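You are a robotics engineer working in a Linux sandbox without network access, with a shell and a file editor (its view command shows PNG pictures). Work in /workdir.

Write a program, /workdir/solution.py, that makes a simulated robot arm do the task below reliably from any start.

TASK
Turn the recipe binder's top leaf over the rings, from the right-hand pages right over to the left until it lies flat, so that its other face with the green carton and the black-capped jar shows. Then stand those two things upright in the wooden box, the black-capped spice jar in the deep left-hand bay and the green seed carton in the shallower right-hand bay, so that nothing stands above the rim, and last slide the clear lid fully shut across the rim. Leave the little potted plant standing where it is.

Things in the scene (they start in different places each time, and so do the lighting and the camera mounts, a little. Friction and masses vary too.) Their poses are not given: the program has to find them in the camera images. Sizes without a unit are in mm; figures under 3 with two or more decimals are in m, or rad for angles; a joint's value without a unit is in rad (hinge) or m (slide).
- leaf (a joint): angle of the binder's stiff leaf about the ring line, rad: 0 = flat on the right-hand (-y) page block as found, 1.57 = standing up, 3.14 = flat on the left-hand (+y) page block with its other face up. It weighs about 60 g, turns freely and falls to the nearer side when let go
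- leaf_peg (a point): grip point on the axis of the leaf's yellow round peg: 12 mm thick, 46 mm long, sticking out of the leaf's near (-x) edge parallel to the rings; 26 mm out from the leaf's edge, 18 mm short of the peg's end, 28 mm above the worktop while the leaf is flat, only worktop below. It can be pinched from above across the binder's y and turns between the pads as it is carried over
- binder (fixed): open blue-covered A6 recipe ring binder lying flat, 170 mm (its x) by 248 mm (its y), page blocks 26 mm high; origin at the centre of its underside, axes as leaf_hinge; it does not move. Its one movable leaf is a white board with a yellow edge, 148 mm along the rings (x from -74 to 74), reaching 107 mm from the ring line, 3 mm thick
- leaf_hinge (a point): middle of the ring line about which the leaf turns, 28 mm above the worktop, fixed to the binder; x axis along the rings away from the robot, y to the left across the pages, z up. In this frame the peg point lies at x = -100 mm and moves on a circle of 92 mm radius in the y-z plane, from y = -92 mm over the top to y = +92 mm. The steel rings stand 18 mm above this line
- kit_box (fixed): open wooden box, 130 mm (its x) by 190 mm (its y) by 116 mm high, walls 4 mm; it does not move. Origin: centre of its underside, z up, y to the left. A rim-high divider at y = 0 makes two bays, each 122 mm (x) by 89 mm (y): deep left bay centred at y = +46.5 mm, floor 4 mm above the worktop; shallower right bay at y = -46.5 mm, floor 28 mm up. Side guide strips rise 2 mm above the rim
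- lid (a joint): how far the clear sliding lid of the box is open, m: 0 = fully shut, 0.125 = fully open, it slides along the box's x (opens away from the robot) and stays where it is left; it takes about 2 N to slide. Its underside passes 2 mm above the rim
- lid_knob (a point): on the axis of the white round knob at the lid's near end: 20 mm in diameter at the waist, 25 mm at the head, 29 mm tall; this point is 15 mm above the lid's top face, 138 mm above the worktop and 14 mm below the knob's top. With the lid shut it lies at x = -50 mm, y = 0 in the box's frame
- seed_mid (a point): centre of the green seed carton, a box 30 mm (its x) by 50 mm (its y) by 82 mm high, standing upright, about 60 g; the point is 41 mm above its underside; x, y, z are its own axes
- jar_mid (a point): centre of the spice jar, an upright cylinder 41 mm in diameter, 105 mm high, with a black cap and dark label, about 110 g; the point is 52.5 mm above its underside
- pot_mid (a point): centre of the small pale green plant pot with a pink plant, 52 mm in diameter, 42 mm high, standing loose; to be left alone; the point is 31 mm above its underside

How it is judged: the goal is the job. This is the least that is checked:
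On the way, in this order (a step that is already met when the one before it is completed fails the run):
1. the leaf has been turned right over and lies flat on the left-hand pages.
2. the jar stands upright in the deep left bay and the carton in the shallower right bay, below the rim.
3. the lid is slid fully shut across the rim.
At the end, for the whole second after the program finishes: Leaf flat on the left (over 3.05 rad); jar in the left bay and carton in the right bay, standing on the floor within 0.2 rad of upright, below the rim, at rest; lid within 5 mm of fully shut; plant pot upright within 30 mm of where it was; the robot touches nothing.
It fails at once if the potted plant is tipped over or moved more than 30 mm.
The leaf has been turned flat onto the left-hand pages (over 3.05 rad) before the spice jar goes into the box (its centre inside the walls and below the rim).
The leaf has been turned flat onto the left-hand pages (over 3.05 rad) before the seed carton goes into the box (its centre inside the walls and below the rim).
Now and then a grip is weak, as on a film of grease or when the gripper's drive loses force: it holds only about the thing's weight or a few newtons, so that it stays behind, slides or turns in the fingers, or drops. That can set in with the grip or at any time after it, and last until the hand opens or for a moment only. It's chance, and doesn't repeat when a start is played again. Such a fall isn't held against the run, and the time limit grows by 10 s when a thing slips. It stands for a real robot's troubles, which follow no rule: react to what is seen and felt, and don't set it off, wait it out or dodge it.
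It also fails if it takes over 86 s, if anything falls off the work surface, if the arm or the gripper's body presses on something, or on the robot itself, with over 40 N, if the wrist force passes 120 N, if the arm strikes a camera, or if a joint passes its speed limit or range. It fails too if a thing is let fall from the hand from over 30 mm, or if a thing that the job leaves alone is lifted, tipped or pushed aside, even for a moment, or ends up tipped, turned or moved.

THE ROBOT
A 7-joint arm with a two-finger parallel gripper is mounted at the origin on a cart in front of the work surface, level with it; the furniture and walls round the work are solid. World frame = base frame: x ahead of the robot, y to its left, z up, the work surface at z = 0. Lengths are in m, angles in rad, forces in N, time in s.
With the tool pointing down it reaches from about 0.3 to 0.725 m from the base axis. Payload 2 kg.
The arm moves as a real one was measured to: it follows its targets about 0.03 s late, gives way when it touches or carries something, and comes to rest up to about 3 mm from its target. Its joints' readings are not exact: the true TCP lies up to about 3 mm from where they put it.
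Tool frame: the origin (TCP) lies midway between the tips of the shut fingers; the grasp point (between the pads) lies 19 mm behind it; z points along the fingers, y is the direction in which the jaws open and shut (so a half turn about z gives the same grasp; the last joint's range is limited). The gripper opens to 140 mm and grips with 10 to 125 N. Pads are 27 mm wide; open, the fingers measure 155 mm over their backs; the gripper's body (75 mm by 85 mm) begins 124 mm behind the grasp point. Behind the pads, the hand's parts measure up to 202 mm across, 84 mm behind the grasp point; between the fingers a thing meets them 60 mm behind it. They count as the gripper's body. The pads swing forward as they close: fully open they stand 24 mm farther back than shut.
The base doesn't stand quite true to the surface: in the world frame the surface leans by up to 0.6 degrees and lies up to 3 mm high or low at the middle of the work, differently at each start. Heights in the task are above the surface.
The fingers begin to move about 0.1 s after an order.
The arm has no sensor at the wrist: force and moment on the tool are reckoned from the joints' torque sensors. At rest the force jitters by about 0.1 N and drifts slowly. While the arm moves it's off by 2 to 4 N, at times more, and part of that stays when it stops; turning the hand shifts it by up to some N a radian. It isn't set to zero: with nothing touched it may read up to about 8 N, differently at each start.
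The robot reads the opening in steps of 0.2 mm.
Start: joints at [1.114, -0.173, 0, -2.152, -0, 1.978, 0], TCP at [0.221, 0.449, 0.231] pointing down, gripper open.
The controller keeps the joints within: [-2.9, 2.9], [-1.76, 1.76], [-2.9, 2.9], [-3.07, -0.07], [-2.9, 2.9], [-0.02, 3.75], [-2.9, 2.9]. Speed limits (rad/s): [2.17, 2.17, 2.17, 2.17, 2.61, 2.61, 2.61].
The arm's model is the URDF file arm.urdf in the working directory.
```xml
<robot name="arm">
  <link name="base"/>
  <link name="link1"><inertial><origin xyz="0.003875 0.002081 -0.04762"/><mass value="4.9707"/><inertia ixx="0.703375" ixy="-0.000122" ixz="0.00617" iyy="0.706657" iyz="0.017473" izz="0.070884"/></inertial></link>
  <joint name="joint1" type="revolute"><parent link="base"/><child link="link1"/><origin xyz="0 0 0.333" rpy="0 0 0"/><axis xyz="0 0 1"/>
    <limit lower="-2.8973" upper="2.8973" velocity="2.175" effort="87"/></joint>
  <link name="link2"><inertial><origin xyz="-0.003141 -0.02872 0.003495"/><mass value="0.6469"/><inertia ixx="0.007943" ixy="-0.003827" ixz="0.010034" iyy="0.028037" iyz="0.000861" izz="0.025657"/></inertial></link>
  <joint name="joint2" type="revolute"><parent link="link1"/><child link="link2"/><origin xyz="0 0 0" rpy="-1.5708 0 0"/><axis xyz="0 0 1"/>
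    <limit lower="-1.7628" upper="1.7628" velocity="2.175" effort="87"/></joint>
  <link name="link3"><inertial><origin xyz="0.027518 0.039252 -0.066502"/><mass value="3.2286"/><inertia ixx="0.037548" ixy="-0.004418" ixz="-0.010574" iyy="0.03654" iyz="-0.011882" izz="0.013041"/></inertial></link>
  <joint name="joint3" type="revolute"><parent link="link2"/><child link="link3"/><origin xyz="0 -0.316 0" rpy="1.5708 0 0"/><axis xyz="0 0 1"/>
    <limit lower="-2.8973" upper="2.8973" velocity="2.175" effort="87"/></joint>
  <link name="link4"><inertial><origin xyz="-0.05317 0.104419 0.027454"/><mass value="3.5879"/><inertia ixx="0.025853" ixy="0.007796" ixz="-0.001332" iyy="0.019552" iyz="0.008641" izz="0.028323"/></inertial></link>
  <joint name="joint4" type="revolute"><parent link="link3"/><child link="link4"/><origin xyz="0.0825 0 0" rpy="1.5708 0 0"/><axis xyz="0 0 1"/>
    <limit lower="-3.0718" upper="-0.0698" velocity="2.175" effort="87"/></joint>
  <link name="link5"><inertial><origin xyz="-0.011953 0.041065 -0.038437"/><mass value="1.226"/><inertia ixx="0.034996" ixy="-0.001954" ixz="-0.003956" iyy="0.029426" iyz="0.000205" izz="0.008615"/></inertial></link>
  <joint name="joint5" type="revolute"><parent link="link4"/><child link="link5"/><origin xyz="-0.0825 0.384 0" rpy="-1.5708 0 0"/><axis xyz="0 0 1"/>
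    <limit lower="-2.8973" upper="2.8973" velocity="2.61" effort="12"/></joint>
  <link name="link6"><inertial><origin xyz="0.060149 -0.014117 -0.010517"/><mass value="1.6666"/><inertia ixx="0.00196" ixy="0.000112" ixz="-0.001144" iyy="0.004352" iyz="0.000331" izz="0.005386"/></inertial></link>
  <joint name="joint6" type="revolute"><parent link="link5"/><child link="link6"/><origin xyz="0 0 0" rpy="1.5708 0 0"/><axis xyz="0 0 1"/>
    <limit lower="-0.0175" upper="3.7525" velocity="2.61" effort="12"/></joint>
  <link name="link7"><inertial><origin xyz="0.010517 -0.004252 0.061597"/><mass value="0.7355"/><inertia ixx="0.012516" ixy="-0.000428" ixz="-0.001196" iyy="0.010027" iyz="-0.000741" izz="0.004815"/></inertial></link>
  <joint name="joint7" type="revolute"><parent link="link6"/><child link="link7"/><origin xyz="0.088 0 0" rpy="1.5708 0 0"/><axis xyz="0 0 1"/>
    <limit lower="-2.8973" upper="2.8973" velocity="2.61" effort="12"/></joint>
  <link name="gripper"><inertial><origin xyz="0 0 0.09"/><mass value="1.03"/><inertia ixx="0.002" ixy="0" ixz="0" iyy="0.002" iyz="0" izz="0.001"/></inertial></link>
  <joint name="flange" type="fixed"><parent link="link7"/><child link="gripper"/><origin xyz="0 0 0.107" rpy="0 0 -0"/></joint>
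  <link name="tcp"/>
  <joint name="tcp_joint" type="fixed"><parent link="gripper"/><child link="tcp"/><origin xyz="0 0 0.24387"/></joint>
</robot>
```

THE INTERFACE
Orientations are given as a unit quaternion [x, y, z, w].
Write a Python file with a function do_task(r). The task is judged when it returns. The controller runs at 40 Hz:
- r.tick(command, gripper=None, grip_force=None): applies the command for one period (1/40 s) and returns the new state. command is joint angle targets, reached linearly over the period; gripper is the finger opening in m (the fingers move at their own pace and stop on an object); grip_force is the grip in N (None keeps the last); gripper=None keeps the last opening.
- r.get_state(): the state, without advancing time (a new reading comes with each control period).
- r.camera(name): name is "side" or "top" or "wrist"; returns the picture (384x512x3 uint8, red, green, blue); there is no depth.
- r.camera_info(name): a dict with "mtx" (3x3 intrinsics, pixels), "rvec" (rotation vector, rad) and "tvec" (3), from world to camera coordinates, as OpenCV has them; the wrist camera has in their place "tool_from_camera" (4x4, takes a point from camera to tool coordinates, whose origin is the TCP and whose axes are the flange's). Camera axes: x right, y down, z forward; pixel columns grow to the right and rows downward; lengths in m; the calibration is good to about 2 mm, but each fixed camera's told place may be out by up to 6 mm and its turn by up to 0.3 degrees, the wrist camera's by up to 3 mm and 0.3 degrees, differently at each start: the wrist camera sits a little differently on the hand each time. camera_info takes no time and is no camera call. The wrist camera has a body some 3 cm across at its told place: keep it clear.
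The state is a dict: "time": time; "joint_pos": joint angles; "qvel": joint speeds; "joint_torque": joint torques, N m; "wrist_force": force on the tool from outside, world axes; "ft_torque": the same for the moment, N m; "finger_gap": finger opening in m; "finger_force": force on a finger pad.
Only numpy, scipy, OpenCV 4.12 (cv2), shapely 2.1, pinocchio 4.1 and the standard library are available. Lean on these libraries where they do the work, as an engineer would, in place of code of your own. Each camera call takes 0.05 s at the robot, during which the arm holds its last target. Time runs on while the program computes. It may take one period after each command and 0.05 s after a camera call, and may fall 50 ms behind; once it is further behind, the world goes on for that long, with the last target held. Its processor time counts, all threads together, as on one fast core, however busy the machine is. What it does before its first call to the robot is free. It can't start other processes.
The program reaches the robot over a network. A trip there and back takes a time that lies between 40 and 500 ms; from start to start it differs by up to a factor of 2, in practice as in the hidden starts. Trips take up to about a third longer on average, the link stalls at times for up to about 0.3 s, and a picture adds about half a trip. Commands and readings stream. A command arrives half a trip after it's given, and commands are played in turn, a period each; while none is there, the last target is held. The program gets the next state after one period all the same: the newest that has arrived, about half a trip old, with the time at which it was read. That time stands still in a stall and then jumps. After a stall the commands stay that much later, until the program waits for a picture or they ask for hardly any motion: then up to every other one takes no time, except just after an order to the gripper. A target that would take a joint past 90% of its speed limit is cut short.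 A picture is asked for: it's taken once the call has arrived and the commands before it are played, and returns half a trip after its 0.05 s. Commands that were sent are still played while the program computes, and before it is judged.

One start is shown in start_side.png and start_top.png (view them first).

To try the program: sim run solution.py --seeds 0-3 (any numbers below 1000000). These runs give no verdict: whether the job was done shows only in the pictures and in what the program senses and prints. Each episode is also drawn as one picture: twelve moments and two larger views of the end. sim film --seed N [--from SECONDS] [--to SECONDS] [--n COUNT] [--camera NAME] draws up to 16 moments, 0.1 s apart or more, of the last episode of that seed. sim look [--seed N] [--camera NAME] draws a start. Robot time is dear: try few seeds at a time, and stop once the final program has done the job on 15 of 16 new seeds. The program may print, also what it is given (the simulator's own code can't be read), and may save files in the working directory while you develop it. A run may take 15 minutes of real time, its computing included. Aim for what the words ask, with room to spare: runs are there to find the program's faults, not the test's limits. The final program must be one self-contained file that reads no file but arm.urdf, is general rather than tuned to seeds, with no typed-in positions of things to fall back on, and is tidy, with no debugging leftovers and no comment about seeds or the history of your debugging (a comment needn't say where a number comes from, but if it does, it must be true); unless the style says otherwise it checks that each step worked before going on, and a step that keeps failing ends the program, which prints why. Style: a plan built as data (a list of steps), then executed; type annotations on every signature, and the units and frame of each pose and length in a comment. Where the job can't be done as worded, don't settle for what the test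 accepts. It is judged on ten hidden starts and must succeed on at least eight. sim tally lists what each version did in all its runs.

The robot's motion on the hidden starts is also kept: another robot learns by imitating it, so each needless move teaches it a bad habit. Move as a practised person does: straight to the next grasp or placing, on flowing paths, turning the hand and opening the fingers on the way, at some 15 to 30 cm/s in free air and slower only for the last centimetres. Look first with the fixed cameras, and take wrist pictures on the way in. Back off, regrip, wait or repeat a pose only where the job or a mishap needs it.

View /workdir/start_side.png

View /workdir/start_top.png

```bash
cd /workdir; ls -la; sim --help; sim run --help; sim look --help; sim film --help; nproc; python3 -V
```

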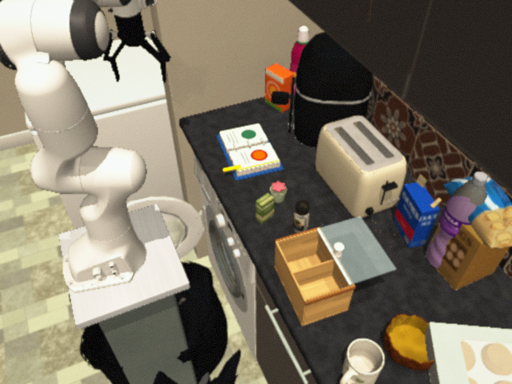

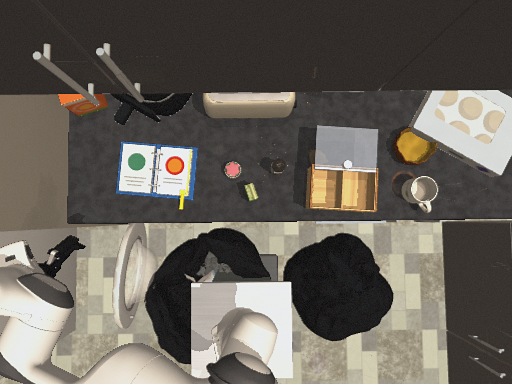

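```text
total 660
drwxr-xr-x  3 agent agent   4096 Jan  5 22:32 .
drwxr-xr-x 23 root  root    4096 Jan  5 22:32 ..
-rw-r--r--  1 agent agent   3564 Jan  1  1970 arm.urdf
drwxr-xr-x  2 agent agent   4096 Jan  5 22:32 pics
-rw-r--r--  1 agent agent 333487 Jan  1  1970 start_side.png
-rw-r--r--  1 agent agent 320998 Jan  1  1970 start_top.png
usage: sim [-h] {run,look,film,tally} ...

positional arguments:
  {run,look,film,tally}

options:
  -h, --help            show this help message and exit
usage: sim run [-h] [--seeds SEEDS] [--film] program

positional arguments:
  program

options:
  -h, --help     show this help message and exit
  --seeds SEEDS
  --film
usage: sim look [-h] [--seed SEED] [--camera CAMERA]

options:
  -h, --help       show this help message and exit
  --seed SEED
  --camera CAMERA
usage: sim film [-h] [--seed SEED] [--from START] [--to STOP] [--n N]
                [--camera CAMERA]

options:
  -h, --help       show this help message and exit
  --seed SEED
  --from START
  --to STOP
  --n N
  --camera CAMERA
4
Python 3.13.15
```

```bash
cd /workdir; for s in 0 1 2 3 4 5; do sim look --seed $s; done; sim look --seed 0 --camera wrist; ls pics; sim tally
```

```text
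picture: /workdir/pics/look_1.png
picture: /workdir/pics/look_2.png
picture: /workdir/pics/look_3.png
picture: /workdir/pics/look_4.png
picture: /workdir/pics/look_5.png
picture: /workdir/pics/look_6.png
picture: /workdir/pics/look_7.png
look_1.png
look_2.png
look_3.png
look_4.png
look_5.png
look_6.png
look_7.png
no runs yet
```

```bash
cd /workdir; python3 -c "
import cv2
for i in range(1,8): print(cv2.imread(f'pics/look_{i}.png').shape)"
```

View /workdir/pics/look_1.png

View /workdir/pics/look_7.png

```text
(384, 512, 3)
(384, 512, 3)
(384, 512, 3)
(384, 512, 3)
(384, 512, 3)
(384, 512, 3)
(384, 512, 3)
```

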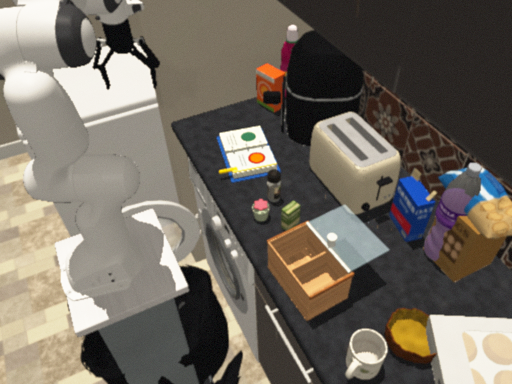

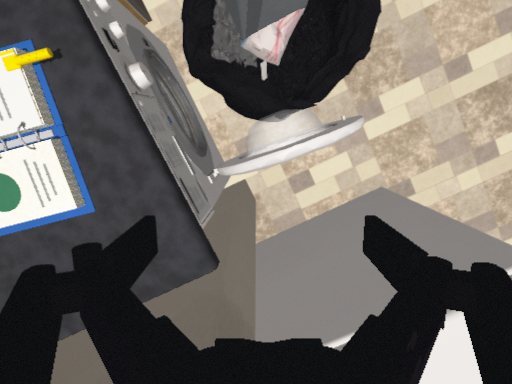

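```bash
cd /workdir; mkdir -p dev/looks dev/data; for s in $(seq 0 11); do for c in top side; do p=$(sim look --seed $s --camera $c | awk '{print $2}'); mv $p dev/looks/${c}_$s.png; done; done
python3 -c "
import cv2,numpy as np
ims=[cv2.resize(cv2.imread(f'dev/looks/top_{i}.png')[80:240,70:440],None,fx=1.7,fy=1.7,interpolation=cv2.INTER_CUBIC) for i in range(12)]
cv2.imwrite('dev/m.png',np.vstack([np.hstack(ims[i:i+3]) for i in range(0,12,3)]))
ims=[cv2.resize(cv2.imread(f'dev/looks/side_{i}.png')[90:350,170:430],None,fx=1.8,fy=1.8,interpolation=cv2.INTER_CUBIC) for i in range(12)]
cv2.imwrite('dev/m2.png',np.vstack([np.hstack(ims[i:i+4]) for i in range(0,12,4)]))
"
cat > dev/probe.py <<'E'
import numpy as np, cv2, time
def do_task(r):
    np.set_printoptions(precision=4,suppress=True)
    for c in ('side','top','wrist'):
        print(c, r.camera_info(c))
    s=r.get_state(); print(s)
    for c in ('side','top','wrist'):
        im=r.camera(c); print(c, r.get_state()['time'])
    q=np.array(s['joint_pos'])
    for i in range(70):
        s=r.tick(q,0.0,20)
        if i%3==0: print(i,s['time'],s['finger_gap'],s['finger_force'],s['wrist_force'])
    cv2.imwrite('dev/data/shut.png',r.camera('wrist')[:,:,::-1])
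E
sim run dev/probe.py --seeds 0
```

View /workdir/dev/m.png

View /workdir/dev/m2.png

```text
seed 0: ran (3.59 s)
  peaks (forces smoothed over 0.04 s; joint_speed as a share of its limit): {'wrist_N': 0.33, 'joint_speed': 0.0}
  printed:
    side {'mtx': array([[454.8127,   0.    , 263.5719],
           [  0.    , 454.8127, 192.6524],
           [  0.    ,   0.    ,   1.    ]]), 'rvec': array([ 2.3097, -0.5591,  0.2003]), 'tvec': array([-0.4052,  0.1989,  1.2775])}
    top {'mtx': array([[451.0286,   0.    , 245.6319],
           [  0.    , 451.0286, 186.6292],
           [  0.    ,   0.    ,   1.    ]]), 'rvec': array([ 2.1907, -2.1851,  0.0634]), 'tvec': array([-0.01  ,  0.463 ,  1.3946])}
    wrist {'mtx': array([[308.5583,   0.    , 255.1338],
           [  0.    , 308.5583, 192.7354],
           [  0.    ,   0.    ,   1.    ]]), 'tool_from_camera': array([[-0.0005,  0.9784,  0.2065, -0.0684],
           [-1.    , -0.0005, -0.    ,  0.0032],
           [ 0.0001, -0.2065,  0.9784, -0.2239],
           [ 0.    ,  0.    ,  0.    ,  1.    ]])}
    {'time': 0.0, 'joint_pos': array([ 1.114 , -0.1744,  0.    , -2.1541, -0.    ,  1.9777,  0.    ]), 'qvel': array([-0.0016, -0.0007, -0.0013,  0.0005,  0.0009,  0.0027,  0.0002]), 'joint_torque': array([  0.4897, -28.095 ,   0.3299,  25.7223,   0.9463,   2.3942,
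            -0.1888]), 'wrist_force': array([ 2.3107,  2.6918, -4.3972]), 'ft_torque': array([ 0.3191, -0.5525, -0.1714]), 'finger_force': 0.0, 'finger_gap': 0.13992}
    side 0.1083
    top 0.2417
    wrist 0.375
    0 0.4 0.13992 0.0 [ 2.2001  2.3022 -4.3057]
    3 0.475 0.13992 0.0 [ 2.4008  2.2655 -4.7492]
    6 0.55 0.13761 0.0 [ 2.2183  2.3878 -4.9297]
    9 0.625 0.11979 0.0 [ 2.4794  2.5135 -5.4125]
    12 0.7 0.10098 0.0 [ 2.3631  2.5967 -5.2675]
    15 0.775 0.082335 0.0 [ 2.4774  2.7253 -5.2923]
    18 0.85 0.063525 0.0 [ 2.6408  2.7881 -4.9714]
    21 0.925 0.044715 0.0 [ 2.6881  2.749  -5.0029]
    24 1.0 0.02607 0.0 [ 2.7661  2.7726 -4.9816]
    27 1.075 0.00726 0.0 [ 2.706   2.7125 -4.8801]
    30 1.15 0.0 0.0 [ 2.8129  2.7508 -4.973 ]
    33 1.225 0.0 0.0 [ 2.905   2.7168 -4.8707]
    36 1.3 0.0 0.0 [ 2.88    2.6861 -4.8011]
    39 1.375 0.0 0.0 [ 2.8771  2.6796 -4.8294]
    42 1.45 0.0 0.0 [ 2.8847  2.8047 -4.8361]
    45 1.525 0.0 0.0 [ 2.8979  2.7679 -4.7486]
    48 1.6 0.0 0.0 [ 2.9022  2.8825 -4.8861]
    51 1.675 0.0 0.0 [ 2.9161  2.8738 -4.805 ]
    54 1.75 0.0 0.0 [ 3.0597  2.897  -4.9465]
    57 1.825 0.0 0.0 [ 3.0301  2.8475 -4.7943]
    60 1.9 0.0 0.0 [ 3.0521  2.9168 -4.9064]
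    63 1.975 0.0 0.0 [ 3.0693  2.8897 -4.9089]
    66 2.05 0.0 0.0 [ 3.0678  2.8952 -5.0123]
    69 2.125 0.0 0.0 [ 3.0004  2.9398 -5.1021]
seed 0 drawn, picture: /workdir/pics/film_1_0.png
1 run
```

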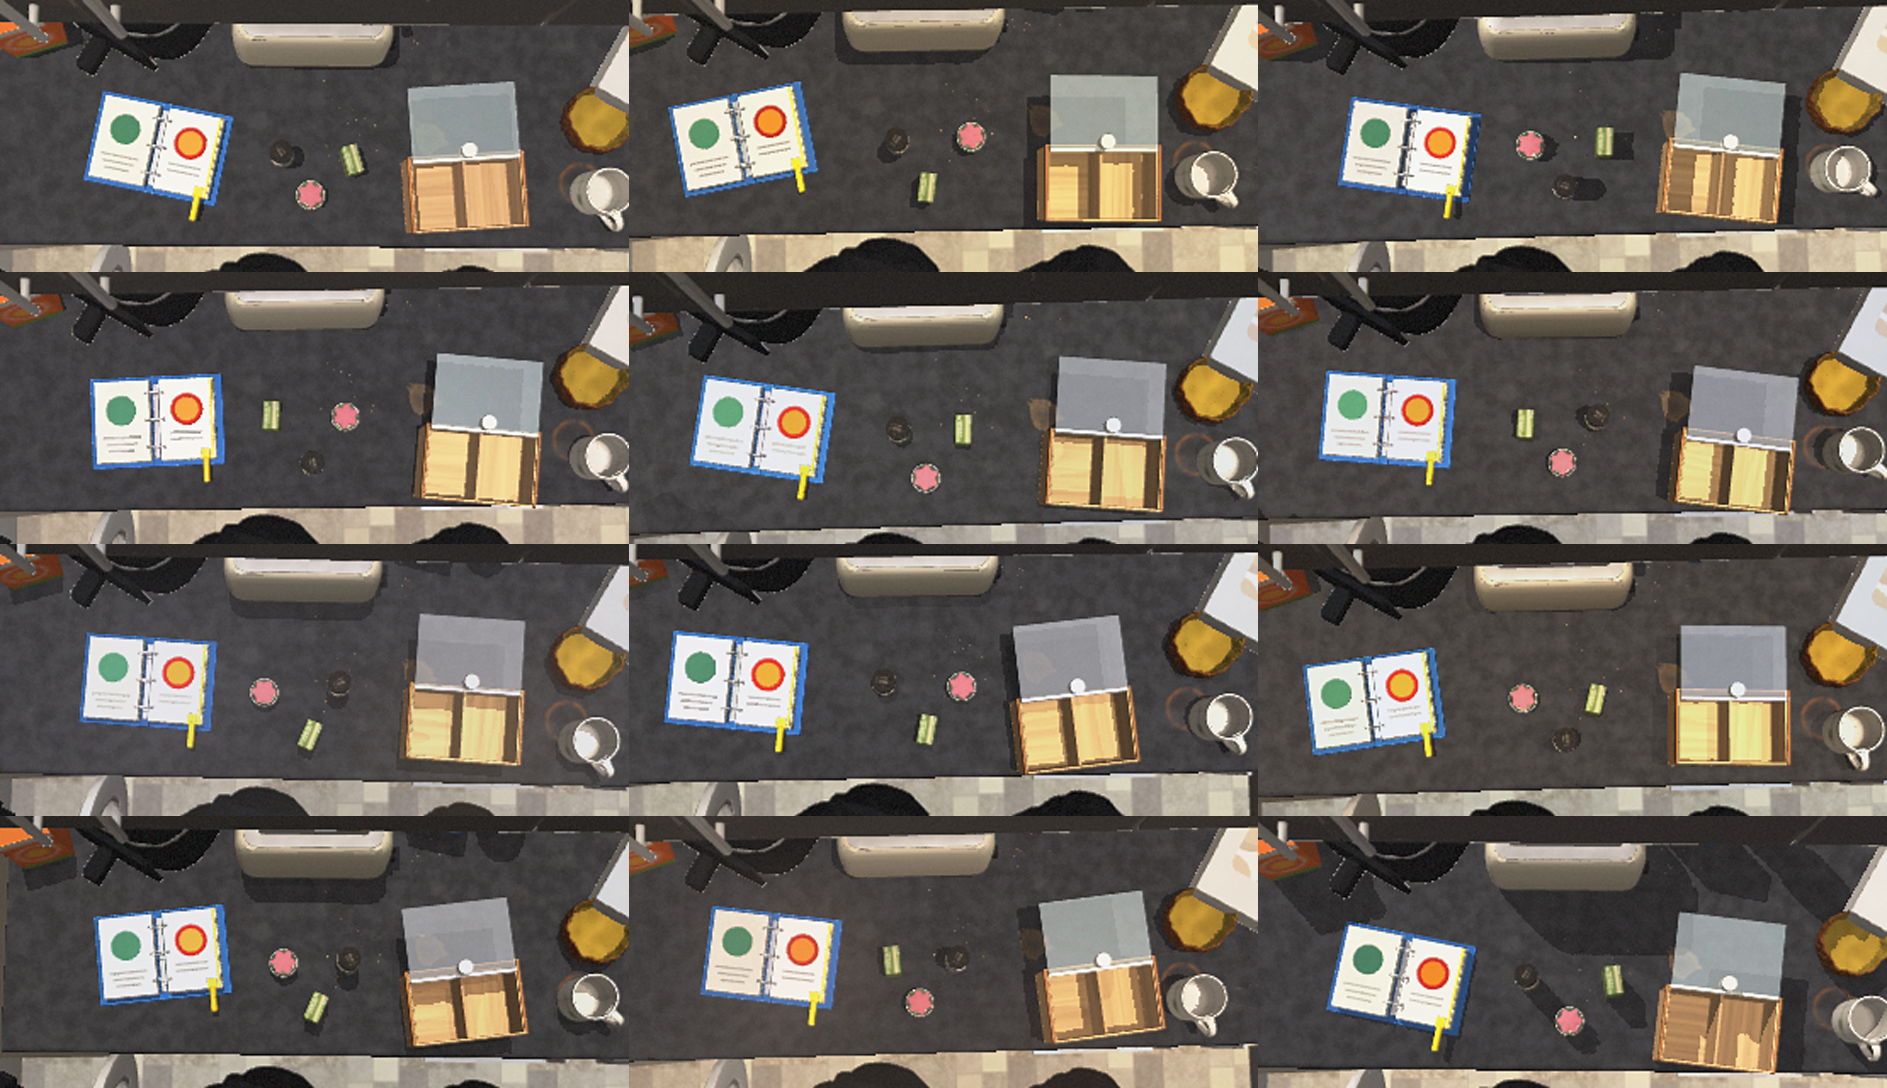

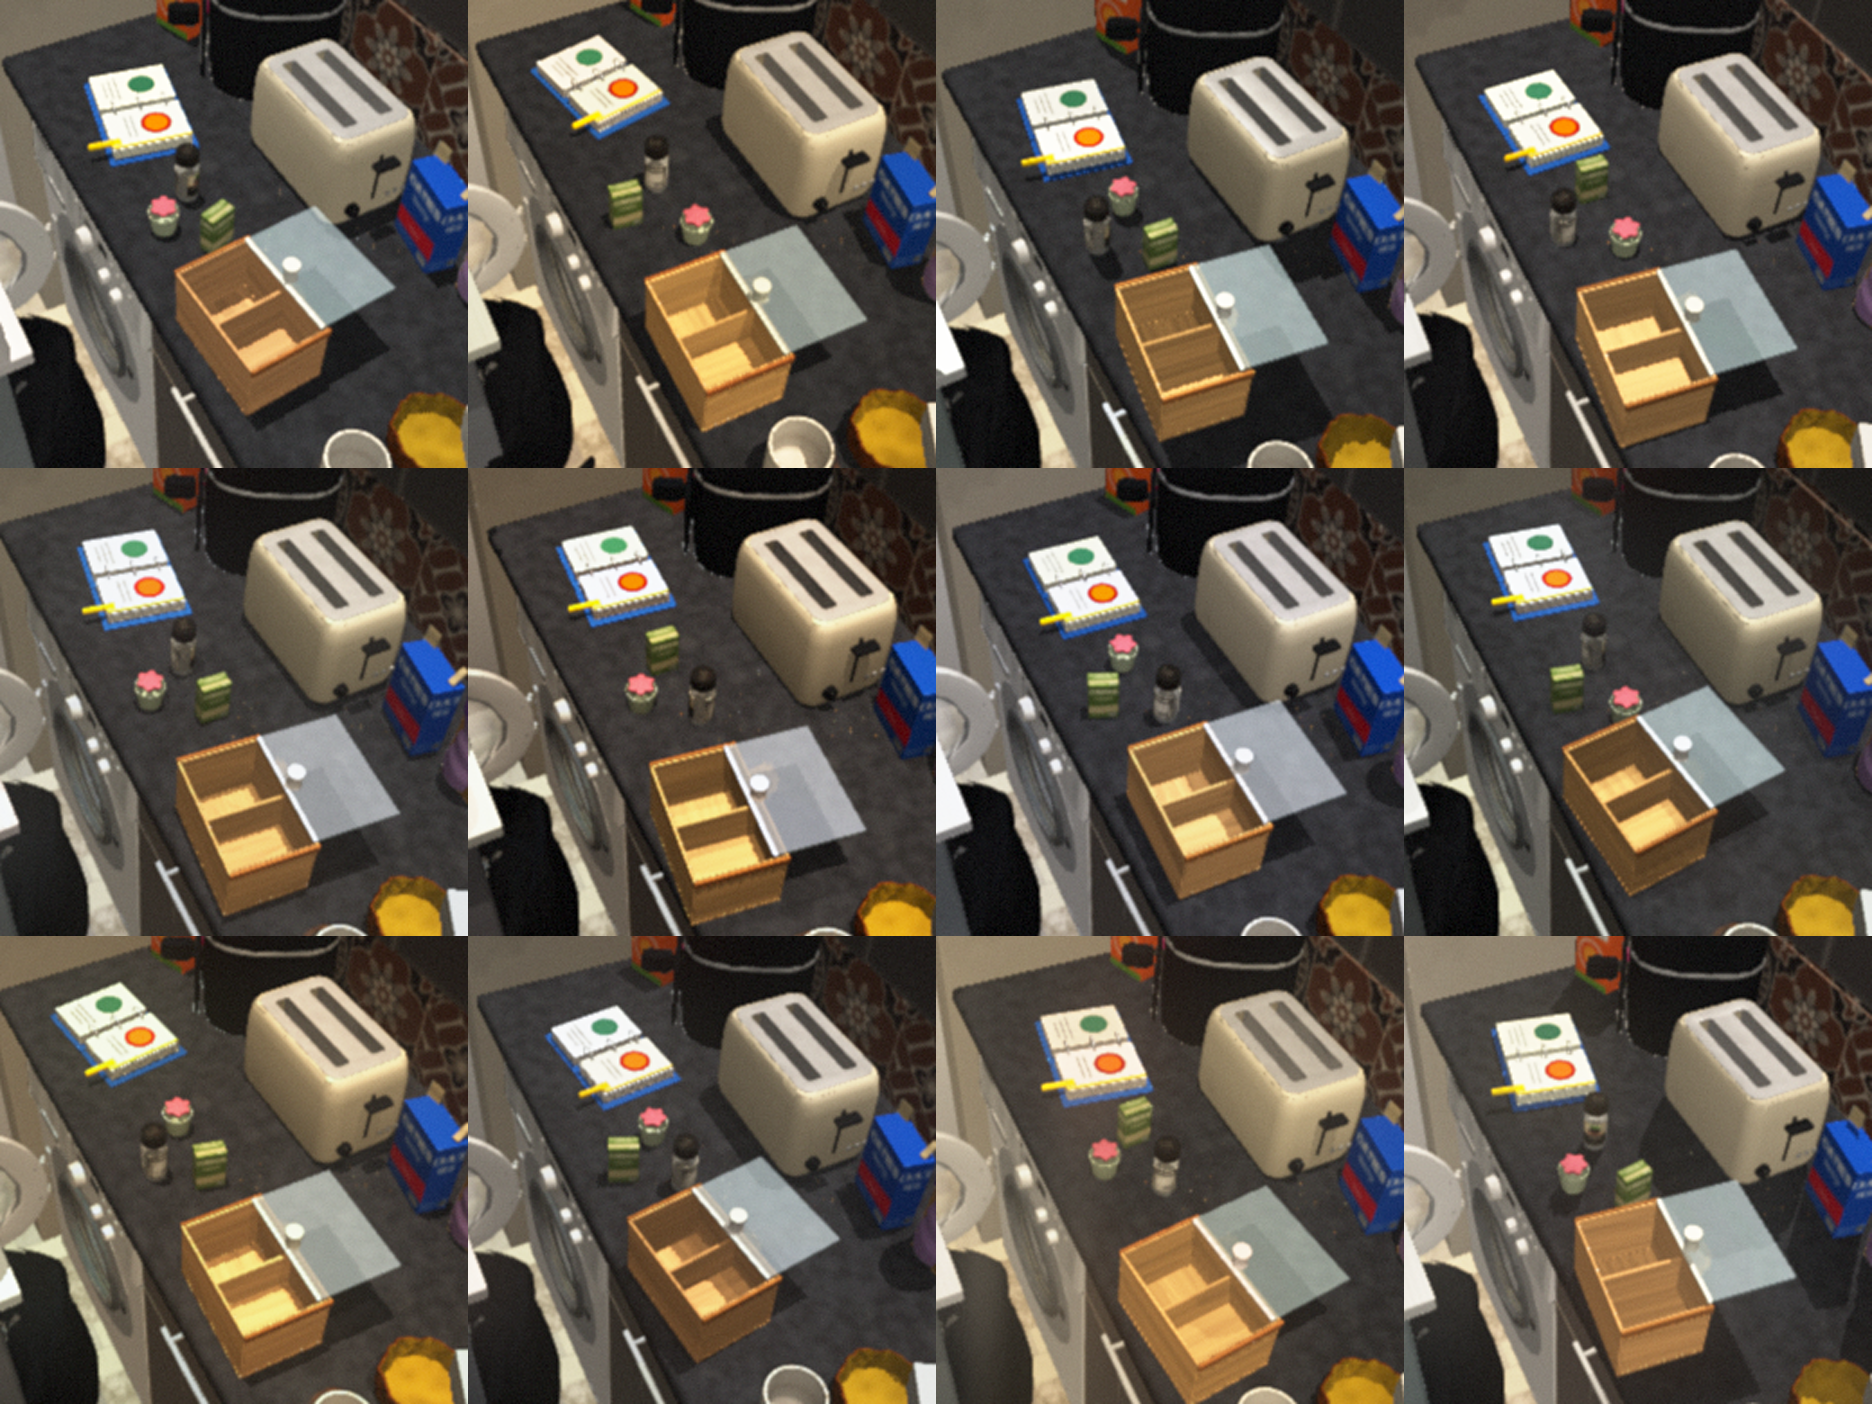

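```bash
cd /workdir; python3 -c "
import cv2,numpy as np
a=[cv2.resize(cv2.imread(f),None,fx=1.9,fy=1.9,interpolation=cv2.INTER_CUBIC) for f in ('dev/looks/top_0.png','dev/looks/side_0.png','dev/data/shut.png','pics/look_7.png')]
a=[(255*(x/255.)**.6).astype('uint8') for x in a]
cv2.imwrite('dev/m.png',np.vstack([np.hstack(a[:2]),np.hstack(a[2:])]))
for r,t in (([ 2.3097, -0.5591,  0.2003],[-0.4052,  0.1989,  1.2775]),([ 2.1907, -2.1851,  0.0634],[-0.01  ,  0.463 ,  1.3946])):
  R=cv2.Rodrigues(np.array(r))[0]; print(-R.T@t,R)
"
```

View /workdir/dev/m.png

View /workdir/pics/film_1_0.png

```text
[ 0.04323249 -0.86254322  1.04398498] [[ 0.89289394 -0.44980129 -0.02047451]
 [-0.33447258 -0.63214129 -0.69894598]
 [ 0.30144402  0.63093279 -0.71488133]]
[ 0.3756612  -0.01472018  1.4205774 ] [[ 0.00268467 -0.99998827 -0.00403254]
 [-0.99807219 -0.00242944 -0.06201617]
 [ 0.06200564  0.00419125 -0.998067  ]]
```

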